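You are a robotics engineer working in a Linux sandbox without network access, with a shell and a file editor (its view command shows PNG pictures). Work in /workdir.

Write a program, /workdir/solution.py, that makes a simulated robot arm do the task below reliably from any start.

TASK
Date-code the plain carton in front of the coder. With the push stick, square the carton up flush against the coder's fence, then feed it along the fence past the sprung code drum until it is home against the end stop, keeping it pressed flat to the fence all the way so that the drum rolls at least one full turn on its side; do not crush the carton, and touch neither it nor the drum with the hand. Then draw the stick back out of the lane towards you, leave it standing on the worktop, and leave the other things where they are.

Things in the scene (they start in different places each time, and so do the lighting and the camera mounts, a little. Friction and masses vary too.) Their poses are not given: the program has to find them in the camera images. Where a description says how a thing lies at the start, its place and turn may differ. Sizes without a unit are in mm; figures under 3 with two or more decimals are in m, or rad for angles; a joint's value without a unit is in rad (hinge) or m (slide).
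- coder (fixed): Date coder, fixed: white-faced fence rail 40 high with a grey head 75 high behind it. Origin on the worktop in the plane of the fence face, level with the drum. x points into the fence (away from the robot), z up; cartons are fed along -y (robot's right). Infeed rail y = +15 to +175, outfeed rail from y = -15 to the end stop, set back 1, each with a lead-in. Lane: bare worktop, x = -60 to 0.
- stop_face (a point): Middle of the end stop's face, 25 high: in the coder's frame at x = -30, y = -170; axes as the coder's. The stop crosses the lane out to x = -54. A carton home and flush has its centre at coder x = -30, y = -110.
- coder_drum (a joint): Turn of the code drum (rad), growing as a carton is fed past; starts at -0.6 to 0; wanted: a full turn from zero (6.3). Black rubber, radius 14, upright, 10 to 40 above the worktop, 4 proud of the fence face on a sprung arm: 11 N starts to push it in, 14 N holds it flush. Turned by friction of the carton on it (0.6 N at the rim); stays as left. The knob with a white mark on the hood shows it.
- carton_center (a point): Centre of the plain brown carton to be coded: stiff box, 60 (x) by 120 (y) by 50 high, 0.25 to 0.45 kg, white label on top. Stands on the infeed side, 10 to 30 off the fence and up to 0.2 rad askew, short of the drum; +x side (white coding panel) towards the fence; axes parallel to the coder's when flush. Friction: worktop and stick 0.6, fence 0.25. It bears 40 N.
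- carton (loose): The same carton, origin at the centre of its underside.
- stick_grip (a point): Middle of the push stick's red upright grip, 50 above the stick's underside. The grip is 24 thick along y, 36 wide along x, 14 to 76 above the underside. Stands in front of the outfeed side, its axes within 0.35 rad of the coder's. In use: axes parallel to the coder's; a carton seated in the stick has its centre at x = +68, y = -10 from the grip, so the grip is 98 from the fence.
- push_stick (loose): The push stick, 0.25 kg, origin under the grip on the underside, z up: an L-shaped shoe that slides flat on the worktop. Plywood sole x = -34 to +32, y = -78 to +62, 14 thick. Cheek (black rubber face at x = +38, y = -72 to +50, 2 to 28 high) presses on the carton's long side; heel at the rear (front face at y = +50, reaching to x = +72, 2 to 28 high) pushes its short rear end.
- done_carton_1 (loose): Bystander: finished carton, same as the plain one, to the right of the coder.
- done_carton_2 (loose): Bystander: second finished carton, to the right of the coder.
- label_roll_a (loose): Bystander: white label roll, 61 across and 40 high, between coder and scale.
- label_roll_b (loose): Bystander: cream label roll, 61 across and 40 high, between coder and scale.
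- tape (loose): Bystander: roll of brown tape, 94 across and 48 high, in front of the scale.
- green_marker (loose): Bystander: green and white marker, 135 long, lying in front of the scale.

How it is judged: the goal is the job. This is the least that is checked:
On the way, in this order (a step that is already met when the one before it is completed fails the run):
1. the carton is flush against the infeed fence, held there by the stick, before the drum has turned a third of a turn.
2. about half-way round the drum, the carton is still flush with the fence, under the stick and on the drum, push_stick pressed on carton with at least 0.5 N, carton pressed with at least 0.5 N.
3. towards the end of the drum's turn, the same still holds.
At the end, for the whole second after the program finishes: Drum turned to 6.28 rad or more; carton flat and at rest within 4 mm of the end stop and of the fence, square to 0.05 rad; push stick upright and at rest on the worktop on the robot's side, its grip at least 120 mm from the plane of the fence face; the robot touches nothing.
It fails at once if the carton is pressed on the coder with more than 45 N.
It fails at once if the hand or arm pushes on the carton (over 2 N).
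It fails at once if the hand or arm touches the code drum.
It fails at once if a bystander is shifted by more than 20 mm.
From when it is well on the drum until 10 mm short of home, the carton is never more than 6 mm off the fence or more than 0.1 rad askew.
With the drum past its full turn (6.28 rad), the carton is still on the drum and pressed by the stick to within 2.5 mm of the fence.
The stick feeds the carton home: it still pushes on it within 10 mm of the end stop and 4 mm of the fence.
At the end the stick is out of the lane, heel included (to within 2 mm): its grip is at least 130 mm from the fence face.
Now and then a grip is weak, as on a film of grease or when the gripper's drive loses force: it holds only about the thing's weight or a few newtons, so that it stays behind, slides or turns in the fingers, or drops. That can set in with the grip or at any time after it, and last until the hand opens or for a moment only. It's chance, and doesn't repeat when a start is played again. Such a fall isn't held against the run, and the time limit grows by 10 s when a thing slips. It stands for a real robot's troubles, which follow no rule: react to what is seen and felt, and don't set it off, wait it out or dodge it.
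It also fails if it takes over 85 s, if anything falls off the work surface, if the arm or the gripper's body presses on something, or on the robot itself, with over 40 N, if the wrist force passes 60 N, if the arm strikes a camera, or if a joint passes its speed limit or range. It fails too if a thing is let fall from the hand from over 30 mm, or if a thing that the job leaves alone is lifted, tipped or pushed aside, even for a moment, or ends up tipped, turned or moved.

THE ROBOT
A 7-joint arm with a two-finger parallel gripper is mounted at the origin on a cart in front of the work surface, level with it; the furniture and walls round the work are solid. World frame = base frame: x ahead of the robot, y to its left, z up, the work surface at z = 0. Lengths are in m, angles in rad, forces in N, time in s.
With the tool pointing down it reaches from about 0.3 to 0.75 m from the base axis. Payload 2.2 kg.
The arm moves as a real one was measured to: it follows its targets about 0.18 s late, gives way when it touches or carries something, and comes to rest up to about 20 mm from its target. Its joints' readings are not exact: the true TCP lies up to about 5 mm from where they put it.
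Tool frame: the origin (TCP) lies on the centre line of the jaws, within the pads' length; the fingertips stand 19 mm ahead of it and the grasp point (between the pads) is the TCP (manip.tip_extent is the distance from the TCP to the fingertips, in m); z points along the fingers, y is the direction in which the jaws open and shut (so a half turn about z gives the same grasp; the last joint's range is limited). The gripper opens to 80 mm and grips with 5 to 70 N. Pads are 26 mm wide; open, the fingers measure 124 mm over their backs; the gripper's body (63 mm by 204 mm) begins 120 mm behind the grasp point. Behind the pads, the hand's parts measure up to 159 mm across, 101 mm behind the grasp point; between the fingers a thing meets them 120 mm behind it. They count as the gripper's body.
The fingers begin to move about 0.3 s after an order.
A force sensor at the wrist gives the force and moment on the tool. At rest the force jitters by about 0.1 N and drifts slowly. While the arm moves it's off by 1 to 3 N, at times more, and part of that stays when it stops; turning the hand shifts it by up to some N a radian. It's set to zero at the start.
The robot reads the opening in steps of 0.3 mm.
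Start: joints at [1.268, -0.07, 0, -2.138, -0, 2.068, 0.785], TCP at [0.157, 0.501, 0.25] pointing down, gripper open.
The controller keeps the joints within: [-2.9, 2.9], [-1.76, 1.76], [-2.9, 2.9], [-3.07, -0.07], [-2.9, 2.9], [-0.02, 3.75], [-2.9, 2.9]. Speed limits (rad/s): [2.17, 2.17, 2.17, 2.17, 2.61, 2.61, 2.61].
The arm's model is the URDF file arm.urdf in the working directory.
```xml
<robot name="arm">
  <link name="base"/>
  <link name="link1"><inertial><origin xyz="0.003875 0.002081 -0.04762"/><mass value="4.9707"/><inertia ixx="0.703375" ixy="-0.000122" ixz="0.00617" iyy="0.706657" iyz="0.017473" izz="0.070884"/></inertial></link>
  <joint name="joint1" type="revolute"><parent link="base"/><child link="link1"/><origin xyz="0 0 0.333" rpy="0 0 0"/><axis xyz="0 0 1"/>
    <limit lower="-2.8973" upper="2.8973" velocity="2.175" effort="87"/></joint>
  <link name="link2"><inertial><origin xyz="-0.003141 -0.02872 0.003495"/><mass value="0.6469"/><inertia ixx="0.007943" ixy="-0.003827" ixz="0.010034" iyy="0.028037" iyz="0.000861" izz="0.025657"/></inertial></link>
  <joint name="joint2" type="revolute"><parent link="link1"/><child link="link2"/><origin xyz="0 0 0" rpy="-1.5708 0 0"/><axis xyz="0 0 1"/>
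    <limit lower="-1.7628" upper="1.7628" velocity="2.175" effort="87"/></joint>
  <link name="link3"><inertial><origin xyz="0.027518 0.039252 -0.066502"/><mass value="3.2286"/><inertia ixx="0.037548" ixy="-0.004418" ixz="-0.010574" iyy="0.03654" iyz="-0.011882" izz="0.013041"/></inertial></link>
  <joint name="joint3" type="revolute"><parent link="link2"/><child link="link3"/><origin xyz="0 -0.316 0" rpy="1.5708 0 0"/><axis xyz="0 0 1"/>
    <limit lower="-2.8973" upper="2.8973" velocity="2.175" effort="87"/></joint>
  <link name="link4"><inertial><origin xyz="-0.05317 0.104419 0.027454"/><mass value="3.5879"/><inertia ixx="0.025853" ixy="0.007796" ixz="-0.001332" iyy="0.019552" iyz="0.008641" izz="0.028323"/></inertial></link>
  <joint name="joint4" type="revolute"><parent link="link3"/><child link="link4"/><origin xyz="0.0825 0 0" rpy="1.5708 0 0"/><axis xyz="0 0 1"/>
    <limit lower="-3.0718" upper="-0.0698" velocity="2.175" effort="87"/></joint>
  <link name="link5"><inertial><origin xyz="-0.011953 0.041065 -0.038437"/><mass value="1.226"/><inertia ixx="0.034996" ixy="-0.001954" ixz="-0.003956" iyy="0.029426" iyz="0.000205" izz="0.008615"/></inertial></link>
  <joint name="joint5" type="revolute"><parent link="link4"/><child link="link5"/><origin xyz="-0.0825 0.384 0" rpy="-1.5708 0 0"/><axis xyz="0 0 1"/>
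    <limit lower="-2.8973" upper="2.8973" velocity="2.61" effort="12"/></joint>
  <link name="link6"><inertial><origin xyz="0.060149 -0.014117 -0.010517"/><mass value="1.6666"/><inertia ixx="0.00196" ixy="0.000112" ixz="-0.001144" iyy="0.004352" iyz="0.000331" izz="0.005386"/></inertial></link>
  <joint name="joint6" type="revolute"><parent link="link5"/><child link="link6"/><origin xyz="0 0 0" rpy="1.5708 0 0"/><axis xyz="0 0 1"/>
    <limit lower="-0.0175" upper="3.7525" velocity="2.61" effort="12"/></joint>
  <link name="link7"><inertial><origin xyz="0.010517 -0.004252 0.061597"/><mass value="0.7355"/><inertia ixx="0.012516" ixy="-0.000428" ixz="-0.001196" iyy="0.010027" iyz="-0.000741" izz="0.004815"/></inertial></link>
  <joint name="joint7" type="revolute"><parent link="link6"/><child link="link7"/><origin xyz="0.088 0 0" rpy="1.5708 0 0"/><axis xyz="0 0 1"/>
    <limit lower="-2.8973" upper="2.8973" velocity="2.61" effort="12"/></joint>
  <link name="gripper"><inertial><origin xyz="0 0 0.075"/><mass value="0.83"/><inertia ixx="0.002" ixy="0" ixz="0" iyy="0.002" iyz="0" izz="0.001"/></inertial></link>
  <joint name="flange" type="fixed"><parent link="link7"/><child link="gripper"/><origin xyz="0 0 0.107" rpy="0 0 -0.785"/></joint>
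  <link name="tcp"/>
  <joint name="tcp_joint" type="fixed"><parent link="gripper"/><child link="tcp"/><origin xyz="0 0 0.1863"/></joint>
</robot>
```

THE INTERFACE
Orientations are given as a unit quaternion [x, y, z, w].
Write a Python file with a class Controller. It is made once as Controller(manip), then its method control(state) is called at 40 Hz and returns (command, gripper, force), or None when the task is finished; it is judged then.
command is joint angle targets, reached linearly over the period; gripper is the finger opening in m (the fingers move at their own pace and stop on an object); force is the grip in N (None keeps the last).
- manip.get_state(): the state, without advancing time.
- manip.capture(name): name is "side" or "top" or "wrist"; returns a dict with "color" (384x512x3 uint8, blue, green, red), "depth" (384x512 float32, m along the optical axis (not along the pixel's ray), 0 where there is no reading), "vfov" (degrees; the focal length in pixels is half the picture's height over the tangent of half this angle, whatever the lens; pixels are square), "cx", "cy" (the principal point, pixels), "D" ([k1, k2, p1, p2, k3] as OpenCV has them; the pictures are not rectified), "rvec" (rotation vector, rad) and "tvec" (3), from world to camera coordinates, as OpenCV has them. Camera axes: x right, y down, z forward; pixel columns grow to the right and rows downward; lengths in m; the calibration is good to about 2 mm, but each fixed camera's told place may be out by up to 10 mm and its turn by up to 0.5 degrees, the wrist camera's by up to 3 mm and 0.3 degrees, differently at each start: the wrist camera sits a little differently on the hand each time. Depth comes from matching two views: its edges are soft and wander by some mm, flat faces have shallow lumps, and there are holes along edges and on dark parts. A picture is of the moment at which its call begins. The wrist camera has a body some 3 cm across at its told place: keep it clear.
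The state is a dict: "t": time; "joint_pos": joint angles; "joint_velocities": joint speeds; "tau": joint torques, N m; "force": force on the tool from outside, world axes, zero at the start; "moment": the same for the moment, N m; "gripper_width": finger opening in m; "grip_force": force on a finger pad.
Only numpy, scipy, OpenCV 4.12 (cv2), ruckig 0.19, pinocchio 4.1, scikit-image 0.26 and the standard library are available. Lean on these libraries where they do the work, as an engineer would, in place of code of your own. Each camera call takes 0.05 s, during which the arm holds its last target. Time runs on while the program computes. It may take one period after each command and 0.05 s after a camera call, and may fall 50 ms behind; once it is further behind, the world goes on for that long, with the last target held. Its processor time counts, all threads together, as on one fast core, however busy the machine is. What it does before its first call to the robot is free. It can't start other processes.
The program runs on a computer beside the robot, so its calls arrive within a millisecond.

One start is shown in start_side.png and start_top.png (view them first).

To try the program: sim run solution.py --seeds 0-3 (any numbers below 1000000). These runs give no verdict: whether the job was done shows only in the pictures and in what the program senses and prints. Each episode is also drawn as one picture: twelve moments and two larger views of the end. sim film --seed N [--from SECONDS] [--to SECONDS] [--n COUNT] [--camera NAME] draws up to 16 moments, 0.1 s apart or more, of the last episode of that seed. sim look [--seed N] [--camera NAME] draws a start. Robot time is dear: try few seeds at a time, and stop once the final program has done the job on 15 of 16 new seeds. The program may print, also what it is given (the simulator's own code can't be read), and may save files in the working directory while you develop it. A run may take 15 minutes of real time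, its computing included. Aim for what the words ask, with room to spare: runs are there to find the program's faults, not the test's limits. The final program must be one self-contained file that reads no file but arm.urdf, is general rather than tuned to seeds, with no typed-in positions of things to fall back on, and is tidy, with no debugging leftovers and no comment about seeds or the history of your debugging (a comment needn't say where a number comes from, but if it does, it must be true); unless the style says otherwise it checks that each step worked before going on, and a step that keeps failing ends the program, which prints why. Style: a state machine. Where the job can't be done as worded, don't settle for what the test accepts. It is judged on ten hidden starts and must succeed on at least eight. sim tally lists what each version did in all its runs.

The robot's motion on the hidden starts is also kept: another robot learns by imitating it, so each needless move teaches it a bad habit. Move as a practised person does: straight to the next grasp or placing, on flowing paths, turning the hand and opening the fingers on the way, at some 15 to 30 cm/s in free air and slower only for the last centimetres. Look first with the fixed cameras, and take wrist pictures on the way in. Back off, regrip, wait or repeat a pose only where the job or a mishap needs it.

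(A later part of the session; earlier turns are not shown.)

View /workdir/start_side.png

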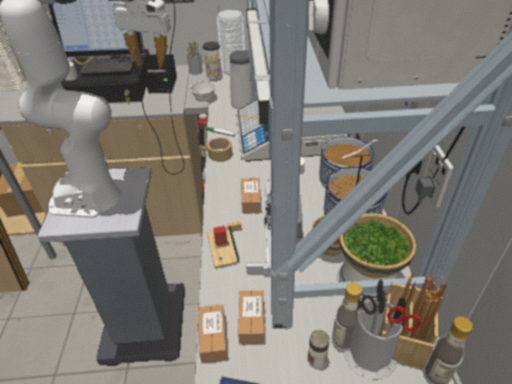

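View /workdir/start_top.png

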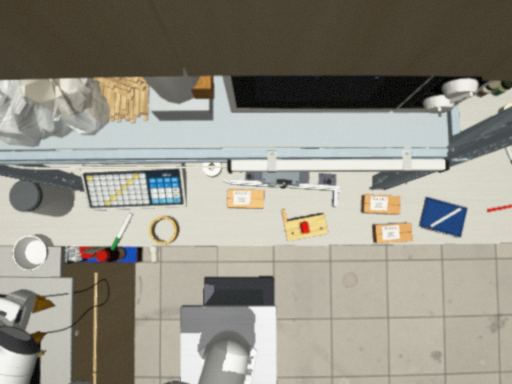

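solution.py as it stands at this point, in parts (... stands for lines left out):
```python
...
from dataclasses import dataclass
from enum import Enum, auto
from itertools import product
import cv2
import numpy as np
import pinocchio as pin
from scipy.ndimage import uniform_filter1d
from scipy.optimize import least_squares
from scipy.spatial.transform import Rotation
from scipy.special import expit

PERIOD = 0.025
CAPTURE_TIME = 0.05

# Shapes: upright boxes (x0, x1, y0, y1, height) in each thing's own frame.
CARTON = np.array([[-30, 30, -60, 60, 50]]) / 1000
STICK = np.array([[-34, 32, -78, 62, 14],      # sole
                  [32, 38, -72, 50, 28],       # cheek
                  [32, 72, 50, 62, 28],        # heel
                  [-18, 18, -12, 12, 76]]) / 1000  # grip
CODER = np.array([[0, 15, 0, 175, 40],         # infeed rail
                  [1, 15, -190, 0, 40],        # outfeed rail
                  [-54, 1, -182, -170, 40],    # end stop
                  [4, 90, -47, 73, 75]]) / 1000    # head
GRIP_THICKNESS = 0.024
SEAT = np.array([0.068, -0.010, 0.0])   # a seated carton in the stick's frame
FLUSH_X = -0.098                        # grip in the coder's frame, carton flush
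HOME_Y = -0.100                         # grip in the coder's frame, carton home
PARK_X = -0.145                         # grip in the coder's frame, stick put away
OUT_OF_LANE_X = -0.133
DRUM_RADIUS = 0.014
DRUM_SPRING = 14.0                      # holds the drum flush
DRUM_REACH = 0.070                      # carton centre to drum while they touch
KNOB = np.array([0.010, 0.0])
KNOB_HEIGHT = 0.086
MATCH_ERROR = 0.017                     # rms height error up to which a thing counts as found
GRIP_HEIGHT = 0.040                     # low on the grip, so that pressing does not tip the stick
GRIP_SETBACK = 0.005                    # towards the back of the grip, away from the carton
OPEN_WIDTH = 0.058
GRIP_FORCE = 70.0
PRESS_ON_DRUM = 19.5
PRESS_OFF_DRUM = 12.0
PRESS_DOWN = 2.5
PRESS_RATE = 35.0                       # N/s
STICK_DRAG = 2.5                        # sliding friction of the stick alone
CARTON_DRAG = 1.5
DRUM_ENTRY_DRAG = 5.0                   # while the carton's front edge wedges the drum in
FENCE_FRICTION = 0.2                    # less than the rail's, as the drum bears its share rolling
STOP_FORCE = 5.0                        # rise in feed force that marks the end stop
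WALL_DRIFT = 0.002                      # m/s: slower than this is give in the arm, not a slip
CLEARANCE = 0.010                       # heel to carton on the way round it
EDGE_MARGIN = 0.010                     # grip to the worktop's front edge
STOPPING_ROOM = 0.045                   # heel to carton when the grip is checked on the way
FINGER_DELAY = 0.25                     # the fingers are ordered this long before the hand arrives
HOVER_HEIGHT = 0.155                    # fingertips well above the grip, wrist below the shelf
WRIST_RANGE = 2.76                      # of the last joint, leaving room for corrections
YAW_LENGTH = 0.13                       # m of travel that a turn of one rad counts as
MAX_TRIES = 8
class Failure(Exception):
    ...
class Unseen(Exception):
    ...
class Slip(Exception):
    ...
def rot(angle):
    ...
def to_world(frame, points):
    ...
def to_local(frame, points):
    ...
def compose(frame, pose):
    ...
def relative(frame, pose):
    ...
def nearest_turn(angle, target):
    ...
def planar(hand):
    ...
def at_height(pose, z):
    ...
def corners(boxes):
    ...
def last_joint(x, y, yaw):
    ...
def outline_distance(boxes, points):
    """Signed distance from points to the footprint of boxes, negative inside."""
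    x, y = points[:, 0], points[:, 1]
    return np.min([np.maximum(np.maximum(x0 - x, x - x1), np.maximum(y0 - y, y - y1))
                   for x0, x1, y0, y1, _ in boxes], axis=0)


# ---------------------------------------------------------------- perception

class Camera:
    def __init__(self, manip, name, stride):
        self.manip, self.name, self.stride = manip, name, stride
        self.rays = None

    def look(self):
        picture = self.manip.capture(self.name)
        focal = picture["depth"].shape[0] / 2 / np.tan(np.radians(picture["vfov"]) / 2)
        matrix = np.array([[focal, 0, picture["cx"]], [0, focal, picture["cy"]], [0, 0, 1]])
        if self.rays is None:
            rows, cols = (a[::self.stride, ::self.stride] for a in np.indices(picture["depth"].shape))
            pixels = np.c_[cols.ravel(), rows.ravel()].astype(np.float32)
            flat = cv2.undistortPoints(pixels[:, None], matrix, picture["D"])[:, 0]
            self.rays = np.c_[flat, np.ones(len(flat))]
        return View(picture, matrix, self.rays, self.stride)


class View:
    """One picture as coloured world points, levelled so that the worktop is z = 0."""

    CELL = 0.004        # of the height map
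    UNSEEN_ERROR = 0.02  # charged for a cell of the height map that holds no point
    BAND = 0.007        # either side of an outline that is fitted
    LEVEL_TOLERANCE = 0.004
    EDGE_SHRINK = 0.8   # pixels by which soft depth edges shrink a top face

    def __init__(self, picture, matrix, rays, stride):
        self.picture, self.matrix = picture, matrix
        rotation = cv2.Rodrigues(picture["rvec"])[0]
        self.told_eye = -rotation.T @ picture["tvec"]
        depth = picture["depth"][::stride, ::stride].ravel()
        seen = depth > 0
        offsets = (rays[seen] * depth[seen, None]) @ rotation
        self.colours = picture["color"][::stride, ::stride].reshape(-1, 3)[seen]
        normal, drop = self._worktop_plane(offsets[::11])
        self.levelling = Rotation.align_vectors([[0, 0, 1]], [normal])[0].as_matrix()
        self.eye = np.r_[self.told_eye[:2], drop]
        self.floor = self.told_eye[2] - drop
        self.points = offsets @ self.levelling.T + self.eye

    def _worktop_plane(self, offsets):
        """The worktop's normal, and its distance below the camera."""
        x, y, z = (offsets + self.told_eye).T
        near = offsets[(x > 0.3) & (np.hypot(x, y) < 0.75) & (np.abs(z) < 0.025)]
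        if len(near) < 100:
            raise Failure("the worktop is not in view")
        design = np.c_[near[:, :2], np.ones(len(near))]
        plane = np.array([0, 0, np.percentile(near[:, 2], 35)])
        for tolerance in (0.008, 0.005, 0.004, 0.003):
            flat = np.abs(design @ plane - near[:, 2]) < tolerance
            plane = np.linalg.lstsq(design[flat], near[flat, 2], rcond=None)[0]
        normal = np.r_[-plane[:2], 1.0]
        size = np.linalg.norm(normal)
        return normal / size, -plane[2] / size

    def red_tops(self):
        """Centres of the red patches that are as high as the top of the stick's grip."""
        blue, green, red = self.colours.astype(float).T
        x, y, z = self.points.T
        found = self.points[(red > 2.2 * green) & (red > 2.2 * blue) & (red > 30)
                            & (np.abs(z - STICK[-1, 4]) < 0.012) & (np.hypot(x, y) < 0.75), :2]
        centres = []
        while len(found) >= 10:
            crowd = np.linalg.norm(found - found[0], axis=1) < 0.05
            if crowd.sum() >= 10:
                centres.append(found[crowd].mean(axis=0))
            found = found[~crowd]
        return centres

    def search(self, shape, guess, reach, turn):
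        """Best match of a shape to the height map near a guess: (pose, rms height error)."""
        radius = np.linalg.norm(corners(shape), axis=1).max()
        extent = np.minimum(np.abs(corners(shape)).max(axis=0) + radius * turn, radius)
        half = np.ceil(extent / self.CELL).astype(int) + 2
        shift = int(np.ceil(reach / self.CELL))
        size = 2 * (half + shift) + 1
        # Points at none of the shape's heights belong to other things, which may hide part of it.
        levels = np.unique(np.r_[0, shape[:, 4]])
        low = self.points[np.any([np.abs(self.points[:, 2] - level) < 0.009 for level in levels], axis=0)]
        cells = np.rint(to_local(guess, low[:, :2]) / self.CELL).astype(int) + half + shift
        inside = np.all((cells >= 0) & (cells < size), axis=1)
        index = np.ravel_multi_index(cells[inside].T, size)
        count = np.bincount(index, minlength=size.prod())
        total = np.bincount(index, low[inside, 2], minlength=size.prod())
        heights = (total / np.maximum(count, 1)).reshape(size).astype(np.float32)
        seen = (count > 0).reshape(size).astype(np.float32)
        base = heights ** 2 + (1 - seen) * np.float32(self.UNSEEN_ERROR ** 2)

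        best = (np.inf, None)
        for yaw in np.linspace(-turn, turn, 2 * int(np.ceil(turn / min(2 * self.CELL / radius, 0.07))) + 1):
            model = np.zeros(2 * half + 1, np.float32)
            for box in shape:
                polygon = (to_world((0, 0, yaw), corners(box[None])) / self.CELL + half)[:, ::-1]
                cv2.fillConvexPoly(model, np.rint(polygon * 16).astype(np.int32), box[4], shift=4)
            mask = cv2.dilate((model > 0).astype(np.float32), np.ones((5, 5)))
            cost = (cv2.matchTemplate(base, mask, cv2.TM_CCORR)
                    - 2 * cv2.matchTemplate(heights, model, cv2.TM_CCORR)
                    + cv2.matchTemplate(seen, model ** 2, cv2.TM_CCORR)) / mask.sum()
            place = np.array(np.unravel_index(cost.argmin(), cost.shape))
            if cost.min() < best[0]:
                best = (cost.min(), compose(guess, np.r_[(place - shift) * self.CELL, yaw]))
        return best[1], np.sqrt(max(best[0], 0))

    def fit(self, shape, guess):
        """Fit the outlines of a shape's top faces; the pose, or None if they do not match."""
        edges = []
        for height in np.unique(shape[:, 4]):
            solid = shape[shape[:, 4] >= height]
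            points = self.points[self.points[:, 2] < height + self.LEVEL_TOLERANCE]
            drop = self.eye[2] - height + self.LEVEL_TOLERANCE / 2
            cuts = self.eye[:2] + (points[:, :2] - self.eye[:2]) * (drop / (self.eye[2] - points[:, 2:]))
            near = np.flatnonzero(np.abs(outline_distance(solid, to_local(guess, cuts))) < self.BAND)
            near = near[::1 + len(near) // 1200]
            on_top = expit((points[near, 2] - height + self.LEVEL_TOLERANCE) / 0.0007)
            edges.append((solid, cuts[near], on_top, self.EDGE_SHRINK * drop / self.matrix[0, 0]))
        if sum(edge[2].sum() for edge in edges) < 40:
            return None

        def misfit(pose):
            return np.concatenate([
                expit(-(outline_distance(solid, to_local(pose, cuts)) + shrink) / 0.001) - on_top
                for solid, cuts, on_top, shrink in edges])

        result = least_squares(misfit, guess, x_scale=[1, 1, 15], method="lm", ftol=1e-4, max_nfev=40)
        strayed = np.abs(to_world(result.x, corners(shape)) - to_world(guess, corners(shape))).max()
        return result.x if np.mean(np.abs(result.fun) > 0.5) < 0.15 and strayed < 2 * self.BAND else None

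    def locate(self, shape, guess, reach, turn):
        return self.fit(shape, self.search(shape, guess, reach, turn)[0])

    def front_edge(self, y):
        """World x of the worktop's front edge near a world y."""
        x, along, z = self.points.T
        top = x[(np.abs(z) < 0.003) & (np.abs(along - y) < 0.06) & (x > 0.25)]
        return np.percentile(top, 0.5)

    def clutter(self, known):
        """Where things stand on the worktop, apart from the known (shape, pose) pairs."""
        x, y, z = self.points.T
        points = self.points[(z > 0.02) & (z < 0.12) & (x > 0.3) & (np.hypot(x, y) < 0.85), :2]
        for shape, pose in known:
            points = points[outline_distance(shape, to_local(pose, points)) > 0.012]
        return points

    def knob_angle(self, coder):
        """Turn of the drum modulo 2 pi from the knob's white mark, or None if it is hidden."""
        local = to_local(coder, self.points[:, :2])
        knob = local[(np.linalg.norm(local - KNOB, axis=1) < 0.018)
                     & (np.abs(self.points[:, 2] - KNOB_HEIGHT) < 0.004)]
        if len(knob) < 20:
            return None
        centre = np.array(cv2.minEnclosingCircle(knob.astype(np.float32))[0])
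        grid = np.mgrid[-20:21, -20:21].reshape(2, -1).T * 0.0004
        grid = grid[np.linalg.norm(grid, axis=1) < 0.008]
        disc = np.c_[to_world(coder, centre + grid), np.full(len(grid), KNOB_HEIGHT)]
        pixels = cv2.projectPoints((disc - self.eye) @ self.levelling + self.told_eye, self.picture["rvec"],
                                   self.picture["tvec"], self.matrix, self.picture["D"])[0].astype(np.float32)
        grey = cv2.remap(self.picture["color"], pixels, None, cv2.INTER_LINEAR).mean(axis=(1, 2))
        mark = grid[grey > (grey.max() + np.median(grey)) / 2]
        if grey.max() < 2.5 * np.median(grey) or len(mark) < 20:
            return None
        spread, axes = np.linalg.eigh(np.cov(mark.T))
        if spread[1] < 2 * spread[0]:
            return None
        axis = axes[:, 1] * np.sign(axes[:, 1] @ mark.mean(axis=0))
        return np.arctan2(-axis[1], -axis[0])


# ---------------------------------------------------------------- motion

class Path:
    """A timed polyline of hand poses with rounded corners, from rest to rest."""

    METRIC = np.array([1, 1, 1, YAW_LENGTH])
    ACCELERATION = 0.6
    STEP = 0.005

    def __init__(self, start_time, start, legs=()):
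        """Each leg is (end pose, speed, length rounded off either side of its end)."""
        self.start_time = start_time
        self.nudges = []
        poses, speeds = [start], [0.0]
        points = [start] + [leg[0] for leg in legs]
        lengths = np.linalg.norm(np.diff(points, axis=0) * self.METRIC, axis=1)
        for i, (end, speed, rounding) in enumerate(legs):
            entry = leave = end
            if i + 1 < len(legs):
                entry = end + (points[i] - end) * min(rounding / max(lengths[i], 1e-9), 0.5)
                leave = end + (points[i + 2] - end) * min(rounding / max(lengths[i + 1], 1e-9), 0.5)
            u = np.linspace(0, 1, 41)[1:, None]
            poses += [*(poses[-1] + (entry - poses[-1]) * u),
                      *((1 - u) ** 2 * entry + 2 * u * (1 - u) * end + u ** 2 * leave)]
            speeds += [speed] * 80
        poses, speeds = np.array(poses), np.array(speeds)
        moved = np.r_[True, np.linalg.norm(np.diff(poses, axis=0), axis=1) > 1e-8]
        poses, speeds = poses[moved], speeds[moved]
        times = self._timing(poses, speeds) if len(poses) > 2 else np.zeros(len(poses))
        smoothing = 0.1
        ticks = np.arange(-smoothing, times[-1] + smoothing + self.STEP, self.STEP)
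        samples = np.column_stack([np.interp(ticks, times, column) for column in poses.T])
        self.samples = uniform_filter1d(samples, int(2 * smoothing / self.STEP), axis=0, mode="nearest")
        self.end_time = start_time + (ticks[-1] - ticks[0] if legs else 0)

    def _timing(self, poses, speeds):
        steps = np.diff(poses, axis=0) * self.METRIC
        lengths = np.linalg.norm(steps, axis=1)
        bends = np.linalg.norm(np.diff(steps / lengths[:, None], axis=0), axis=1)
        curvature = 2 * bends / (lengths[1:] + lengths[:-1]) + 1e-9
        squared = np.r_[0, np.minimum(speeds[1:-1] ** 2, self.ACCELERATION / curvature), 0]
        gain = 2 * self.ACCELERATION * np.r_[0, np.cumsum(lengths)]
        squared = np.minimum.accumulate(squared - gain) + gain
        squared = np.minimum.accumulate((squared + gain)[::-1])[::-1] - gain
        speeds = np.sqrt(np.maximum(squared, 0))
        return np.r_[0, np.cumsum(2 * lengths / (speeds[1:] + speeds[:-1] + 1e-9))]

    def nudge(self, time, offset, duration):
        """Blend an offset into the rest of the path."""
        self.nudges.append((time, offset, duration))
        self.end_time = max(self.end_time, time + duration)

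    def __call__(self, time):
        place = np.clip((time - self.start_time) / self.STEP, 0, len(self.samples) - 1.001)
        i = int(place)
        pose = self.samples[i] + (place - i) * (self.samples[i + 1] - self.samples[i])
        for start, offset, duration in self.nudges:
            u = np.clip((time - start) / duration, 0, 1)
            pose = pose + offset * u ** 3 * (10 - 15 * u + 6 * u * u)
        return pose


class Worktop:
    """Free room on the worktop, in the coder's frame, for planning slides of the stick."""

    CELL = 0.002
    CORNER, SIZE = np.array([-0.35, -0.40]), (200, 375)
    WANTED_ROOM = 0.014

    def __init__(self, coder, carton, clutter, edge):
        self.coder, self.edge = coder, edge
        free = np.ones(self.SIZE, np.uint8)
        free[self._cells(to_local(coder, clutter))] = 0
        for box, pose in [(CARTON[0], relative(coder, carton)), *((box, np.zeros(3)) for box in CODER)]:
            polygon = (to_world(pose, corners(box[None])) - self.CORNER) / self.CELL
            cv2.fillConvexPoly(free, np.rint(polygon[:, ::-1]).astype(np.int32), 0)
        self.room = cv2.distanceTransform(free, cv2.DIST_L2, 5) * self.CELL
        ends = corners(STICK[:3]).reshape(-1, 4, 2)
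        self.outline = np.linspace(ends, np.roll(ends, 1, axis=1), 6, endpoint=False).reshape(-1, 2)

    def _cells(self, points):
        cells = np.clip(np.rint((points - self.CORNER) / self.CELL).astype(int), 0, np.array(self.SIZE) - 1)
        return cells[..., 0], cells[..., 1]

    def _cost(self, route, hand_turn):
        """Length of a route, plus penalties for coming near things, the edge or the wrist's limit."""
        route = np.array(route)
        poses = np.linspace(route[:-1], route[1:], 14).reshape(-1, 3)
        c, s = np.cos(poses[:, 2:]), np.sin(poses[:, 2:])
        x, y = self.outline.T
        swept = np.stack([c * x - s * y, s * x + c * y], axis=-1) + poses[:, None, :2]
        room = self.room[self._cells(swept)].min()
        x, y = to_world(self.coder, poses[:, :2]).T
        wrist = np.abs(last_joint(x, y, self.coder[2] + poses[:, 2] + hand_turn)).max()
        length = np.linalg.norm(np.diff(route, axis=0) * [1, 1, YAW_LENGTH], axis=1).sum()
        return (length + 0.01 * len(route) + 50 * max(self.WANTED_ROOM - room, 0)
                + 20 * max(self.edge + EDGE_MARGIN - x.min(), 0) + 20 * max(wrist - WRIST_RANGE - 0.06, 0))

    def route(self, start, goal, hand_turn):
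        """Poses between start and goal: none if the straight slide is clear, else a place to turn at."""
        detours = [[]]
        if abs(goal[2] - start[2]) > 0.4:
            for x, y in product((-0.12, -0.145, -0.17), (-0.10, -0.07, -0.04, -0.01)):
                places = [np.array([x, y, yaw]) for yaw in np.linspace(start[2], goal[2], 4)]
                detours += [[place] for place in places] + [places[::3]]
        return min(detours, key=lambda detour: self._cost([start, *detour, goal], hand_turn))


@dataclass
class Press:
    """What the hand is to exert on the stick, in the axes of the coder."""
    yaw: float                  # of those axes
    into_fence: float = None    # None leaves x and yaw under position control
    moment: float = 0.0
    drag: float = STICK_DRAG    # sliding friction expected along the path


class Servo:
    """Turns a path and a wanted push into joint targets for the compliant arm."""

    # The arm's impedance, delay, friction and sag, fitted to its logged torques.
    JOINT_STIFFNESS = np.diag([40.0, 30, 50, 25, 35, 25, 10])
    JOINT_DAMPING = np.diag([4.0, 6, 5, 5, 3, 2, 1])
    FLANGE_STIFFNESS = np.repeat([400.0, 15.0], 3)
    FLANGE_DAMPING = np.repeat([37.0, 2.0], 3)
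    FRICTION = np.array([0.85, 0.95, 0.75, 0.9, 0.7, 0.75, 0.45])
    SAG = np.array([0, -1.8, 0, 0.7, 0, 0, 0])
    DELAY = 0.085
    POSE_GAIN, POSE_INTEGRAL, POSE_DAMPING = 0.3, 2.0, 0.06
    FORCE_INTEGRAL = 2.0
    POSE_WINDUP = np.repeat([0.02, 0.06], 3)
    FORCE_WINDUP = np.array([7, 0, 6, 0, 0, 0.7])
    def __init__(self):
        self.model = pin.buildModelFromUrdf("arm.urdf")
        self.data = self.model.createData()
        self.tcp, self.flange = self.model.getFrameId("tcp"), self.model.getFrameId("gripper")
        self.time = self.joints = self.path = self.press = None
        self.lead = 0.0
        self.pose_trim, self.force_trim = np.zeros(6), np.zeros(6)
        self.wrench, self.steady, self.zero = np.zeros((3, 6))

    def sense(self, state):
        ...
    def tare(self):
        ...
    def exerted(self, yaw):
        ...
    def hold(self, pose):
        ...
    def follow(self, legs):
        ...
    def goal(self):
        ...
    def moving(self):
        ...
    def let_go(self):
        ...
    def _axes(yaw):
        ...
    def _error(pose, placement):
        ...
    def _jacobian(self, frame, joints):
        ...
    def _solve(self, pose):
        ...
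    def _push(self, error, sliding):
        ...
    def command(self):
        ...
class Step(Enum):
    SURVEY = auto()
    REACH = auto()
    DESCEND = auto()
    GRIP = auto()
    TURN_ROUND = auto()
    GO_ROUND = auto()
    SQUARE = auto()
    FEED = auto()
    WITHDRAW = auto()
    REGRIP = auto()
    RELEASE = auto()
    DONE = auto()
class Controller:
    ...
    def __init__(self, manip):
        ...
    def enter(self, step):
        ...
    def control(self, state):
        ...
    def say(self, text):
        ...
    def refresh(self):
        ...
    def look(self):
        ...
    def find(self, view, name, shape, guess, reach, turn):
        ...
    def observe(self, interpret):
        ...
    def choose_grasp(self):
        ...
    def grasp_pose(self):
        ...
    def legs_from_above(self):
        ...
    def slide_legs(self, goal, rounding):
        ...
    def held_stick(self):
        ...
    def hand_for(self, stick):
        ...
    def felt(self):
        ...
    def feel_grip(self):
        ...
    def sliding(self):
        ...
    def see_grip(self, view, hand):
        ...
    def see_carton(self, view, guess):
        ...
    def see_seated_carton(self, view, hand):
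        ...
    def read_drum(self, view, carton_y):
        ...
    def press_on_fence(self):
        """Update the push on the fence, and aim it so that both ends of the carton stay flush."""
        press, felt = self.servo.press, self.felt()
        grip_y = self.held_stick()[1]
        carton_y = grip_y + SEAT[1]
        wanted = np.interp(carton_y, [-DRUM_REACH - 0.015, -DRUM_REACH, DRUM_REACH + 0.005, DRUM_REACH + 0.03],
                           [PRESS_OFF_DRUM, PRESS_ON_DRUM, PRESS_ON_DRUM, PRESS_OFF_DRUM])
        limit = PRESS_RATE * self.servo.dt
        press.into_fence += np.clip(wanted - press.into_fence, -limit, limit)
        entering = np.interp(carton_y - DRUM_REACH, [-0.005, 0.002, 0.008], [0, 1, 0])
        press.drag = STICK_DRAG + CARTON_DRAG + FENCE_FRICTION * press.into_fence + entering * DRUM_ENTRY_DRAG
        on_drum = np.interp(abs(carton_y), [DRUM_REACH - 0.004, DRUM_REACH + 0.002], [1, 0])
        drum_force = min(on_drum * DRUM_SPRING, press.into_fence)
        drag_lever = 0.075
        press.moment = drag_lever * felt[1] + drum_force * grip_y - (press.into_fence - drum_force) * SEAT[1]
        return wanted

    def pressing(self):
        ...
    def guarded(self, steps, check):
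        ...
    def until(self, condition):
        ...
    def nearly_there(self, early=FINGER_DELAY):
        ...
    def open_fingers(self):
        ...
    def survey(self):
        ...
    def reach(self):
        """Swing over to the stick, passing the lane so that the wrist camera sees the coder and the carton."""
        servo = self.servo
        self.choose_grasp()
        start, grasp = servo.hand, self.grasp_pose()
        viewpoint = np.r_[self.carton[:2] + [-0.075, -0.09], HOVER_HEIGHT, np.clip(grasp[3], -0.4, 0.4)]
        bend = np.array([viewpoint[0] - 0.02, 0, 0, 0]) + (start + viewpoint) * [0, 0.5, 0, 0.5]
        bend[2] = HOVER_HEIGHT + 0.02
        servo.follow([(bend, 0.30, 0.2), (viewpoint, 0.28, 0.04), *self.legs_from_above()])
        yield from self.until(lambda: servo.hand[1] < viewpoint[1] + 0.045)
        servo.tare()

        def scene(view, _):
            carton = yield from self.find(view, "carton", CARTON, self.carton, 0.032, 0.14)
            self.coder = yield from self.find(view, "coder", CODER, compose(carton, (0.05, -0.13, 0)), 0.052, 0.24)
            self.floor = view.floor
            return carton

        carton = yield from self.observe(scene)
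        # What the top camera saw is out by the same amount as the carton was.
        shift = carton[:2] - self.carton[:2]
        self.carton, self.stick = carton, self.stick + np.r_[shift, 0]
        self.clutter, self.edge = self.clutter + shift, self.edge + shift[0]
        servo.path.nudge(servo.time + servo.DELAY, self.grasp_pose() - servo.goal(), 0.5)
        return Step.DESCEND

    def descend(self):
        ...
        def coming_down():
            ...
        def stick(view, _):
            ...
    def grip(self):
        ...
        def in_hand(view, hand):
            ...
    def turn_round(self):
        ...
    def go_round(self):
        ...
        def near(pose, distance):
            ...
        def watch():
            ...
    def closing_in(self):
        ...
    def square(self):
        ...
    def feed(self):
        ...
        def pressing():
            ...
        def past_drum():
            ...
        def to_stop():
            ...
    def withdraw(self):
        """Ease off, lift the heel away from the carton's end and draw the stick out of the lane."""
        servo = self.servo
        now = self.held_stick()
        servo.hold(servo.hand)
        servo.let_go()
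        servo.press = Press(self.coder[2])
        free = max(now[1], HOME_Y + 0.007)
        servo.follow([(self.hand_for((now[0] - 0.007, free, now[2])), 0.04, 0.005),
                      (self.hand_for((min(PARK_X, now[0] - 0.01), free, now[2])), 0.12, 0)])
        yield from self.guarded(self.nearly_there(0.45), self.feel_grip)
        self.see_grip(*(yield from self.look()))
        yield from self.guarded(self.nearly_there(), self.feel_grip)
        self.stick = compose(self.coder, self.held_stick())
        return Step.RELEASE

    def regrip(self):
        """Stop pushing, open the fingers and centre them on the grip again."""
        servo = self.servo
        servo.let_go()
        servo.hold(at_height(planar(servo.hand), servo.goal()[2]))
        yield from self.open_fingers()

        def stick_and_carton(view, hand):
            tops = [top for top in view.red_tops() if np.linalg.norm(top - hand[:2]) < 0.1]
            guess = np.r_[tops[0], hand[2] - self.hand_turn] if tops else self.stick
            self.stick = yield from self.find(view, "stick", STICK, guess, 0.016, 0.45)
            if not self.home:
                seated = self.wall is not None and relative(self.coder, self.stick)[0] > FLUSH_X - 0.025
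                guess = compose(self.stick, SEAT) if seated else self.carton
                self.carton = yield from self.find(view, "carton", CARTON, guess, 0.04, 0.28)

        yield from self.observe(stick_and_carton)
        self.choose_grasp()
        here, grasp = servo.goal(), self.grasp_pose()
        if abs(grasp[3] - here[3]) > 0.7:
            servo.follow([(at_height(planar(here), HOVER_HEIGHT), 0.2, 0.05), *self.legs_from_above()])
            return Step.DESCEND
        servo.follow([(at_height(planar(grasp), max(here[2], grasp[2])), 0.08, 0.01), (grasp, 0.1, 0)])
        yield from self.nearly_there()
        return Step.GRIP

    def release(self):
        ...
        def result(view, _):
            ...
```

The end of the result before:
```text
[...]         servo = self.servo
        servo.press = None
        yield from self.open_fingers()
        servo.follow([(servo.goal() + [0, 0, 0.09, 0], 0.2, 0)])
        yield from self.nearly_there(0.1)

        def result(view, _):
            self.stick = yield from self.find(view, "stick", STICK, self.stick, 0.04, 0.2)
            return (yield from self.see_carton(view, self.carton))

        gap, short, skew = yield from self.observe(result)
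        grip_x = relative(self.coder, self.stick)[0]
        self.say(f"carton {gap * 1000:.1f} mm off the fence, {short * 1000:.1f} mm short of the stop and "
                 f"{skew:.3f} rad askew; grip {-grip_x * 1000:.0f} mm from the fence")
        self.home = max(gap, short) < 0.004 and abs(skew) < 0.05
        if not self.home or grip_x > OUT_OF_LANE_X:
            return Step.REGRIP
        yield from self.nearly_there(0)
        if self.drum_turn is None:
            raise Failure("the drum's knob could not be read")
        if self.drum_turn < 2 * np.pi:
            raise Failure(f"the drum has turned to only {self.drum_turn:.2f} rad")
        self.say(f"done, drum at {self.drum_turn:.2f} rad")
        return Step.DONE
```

```bash
cd /workdir; python3 - <<'E'
s=open('/workdir/solution.py').read()
def rep(a,b):
    global s
    assert s.count(a)==1,(s.count(a),a)
    s=s.replace(a,b)
rep("""        servo.let_go()
        servo.hold(at_height(planar(servo.hand), servo.goal()[2]))
""","""        # A free slide may run out; a push towards the carton is braked at once.
        run_out = 0.12 if servo.press and servo.press.into_fence is None else 0.0
        servo.let_go()
        servo.hold(at_height(planar(servo.hand) + run_out * servo.twist[[0, 1, 5]], servo.goal()[2]))
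""")
rep("Ease off, lift the heel away","Ease off, back the heel away")
rep("        drag_lever = 0.075\n        press.moment = drag_lever","        press.moment = DRAG_LEVER")
rep("STOP_FORCE = 5.0 ","DRAG_LEVER = 0.075                      # grip to the line along which the drag acts\nSTOP_FORCE = 5.0 ")
rep("    # The arm's impedance, delay, friction and sag, fitted to its logged torques.\n","    # The arm's impedance, delay, friction and sag, rounded from fits to its joint torques.\n    # The friction of joints 3 and 5, which hardly move, is an estimate.\n")
rep("""STICK = np.array([[-34, 32, -78, 62, 14],      # sole
                  [32, 38, -72, 50, 28],       # cheek
                  [32, 72, 50, 62, 28],        # heel
                  [-18, 18, -12, 12, 76]]) / 1000  # grip
CODER = np.array([[0, 15, 0, 175, 40],         # infeed rail
                  [1, 15, -190, 0, 40],        # outfeed rail
                  [-54, 1, -182, -170, 40],    # end stop
                  [4, 90, -47, 73, 75]]) / 1000    # head""","""STICK = np.array([[-34, 32, -78, 62, 14],           # sole
                  [32, 38, -72, 50, 28],            # cheek
                  [32, 72, 50, 62, 28],             # heel
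                  [-18, 18, -12, 12, 76]]) / 1000   # grip
CODER = np.array([[0, 15, 0, 175, 40],              # infeed rail
                  [1, 15, -190, 0, 40],             # outfeed rail
                  [-54, 1, -182, -170, 40],         # end stop
                  [4, 90, -47, 73, 75]]) / 1000     # head""")
rep("""        bend = np.array([viewpoint[0] - 0.02, 0, 0, 0]) + (start + viewpoint) * [0, 0.5, 0, 0.5]
        bend[2] = HOVER_HEIGHT + 0.02
""","""        halfway = (start + viewpoint) / 2
        bend = np.array([viewpoint[0] - 0.02, halfway[1], HOVER_HEIGHT + 0.02, halfway[3]])
""")
rep("        self.time = self.joints = self.path = self.press = None\n","        self.time = self.dt = self.placement = self.hand = self.twist = None\n        self.joints = self.path = self.press = None\n")
open('/workdir/solution.py','w').write(s)
E
sim run solution.py --seeds 100-107
```

```text
seed 100: ran (17.89 s, 0.12 s of it while the program computed)
  peaks (forces smoothed over 0.04 s; joint_speed as a share of its limit): {'wrist_N': 25.9, 'joint_speed': 0.35}
  printed:
      9.1 s SQUARE: carton -0.5 mm off the fence, -0.002 rad askew
     14.0 s FEED: carton 1.8 mm short of the end stop
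     16.6 s RELEASE: carton -0.6 mm off the fence, -0.3 mm short of the stop and -0.004 rad askew; grip 147 mm from the fence
     16.6 s RELEASE: done, drum at 9.77 rad
seed 101: ran (18.15 s, 0.12 s of it while the program computed)
  peaks (forces smoothed over 0.04 s; joint_speed as a share of its limit): {'wrist_N': 24.76, 'joint_speed': 0.5}
  printed:
      8.9 s SQUARE: carton -0.1 mm off the fence, -0.004 rad askew
     14.2 s FEED: carton 2.0 mm short of the end stop
     16.9 s RELEASE: carton -0.6 mm off the fence, -0.5 mm short of the stop and -0.000 rad askew; grip 145 mm from the fence
     16.9 s RELEASE: done, drum at 9.73 rad
seed 102: ran (17.47 s, 0.12 s of it while the program computed)
  peaks (forces smoothed over 0.04 s; joint_speed as a share of its limit): {'wrist_N': 25.11, 'joint_speed': 0.32}
  printed:
      8.5 s SQUARE: carton -0.5 mm off the fence, -0.009 rad askew
     13.5 s FEED: carton 1.0 mm short of the end stop
     16.2 s RELEASE: carton -1.2 mm off the fence, -0.3 mm short of the stop and -0.003 rad askew; grip 147 mm from the fence
     16.2 s RELEASE: done, drum at 9.95 rad
seed 103: ran (25.07 s, 0.12 s of it while the program computed)
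  peaks (forces smoothed over 0.04 s; joint_speed as a share of its limit): {'wrist_N': 24.76, 'joint_speed': 0.75}
  printed:
     16.1 s SQUARE: carton -0.5 mm off the fence, -0.005 rad askew
     21.1 s FEED: carton 1.4 mm short of the end stop
     23.8 s RELEASE: carton -0.8 mm off the fence, -0.3 mm short of the stop and -0.006 rad askew; grip 147 mm from the fence
     23.8 s RELEASE: done, drum at 9.90 rad
seed 104: ran (18.11 s, 0.11 s of it while the program computed)
  peaks (forces smoothed over 0.04 s; joint_speed as a share of its limit): {'wrist_N': 25.99, 'joint_speed': 0.31}
  printed:
      9.3 s SQUARE: carton -0.7 mm off the fence, -0.000 rad askew
     14.2 s FEED: carton 0.6 mm short of the end stop
     16.8 s RELEASE: carton -1.0 mm off the fence, -0.1 mm short of the stop and -0.001 rad askew; grip 147 mm from the fence
     16.8 s RELEASE: done, drum at 9.82 rad
seed 105: ran (17.77 s, 0.12 s of it while the program computed)
  peaks (forces smoothed over 0.04 s; joint_speed as a share of its limit): {'wrist_N': 26.68, 'joint_speed': 0.32}
  printed:
      9.0 s SQUARE: carton -0.6 mm off the fence, -0.003 rad askew
     13.8 s FEED: carton 0.5 mm short of the end stop
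     16.5 s RELEASE: carton -1.0 mm off the fence, 0.0 mm short of the stop and -0.001 rad askew; grip 147 mm from the fence
     16.5 s RELEASE: done, drum at 10.03 rad
seed 106: ran (17.68 s, 0.11 s of it while the program computed)
  peaks (forces smoothed over 0.04 s; joint_speed as a share of its limit): {'wrist_N': 25.24, 'joint_speed': 0.44}
  printed:
      8.9 s SQUARE: carton -0.6 mm off the fence, -0.008 rad askew
     13.8 s FEED: carton 1.3 mm short of the end stop
     16.4 s RELEASE: carton -1.1 mm off the fence, -0.3 mm short of the stop and 0.000 rad askew; grip 146 mm from the fence
     16.4 s RELEASE: done, drum at 9.94 rad
seed 107: ran (17.64 s, 0.12 s of it while the program computed)
  peaks (forces smoothed over 0.04 s; joint_speed as a share of its limit): {'wrist_N': 27.37, 'joint_speed': 0.45}
  printed:
      9.0 s SQUARE: carton -0.4 mm off the fence, 0.002 rad askew
     13.7 s FEED: carton 1.4 mm short of the end stop
     16.3 s RELEASE: carton -0.9 mm off the fence, -0.3 mm short of the stop and -0.005 rad askew; grip 146 mm from the fence
     16.3 s RELEASE: done, drum at 10.10 rad
seed 100 drawn, picture: /workdir/pics/film_24_100.png
seed 101 drawn, picture: /workdir/pics/film_24_101.png
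seed 102 drawn, picture: /workdir/pics/film_24_102.png
seed 103 drawn, picture: /workdir/pics/film_24_103.png
seed 104 drawn, picture: /workdir/pics/film_24_104.png
seed 105 drawn, picture: /workdir/pics/film_24_105.png
seed 106 drawn, picture: /workdir/pics/film_24_106.png
seed 107 drawn, picture: /workdir/pics/film_24_107.png
8 run
```

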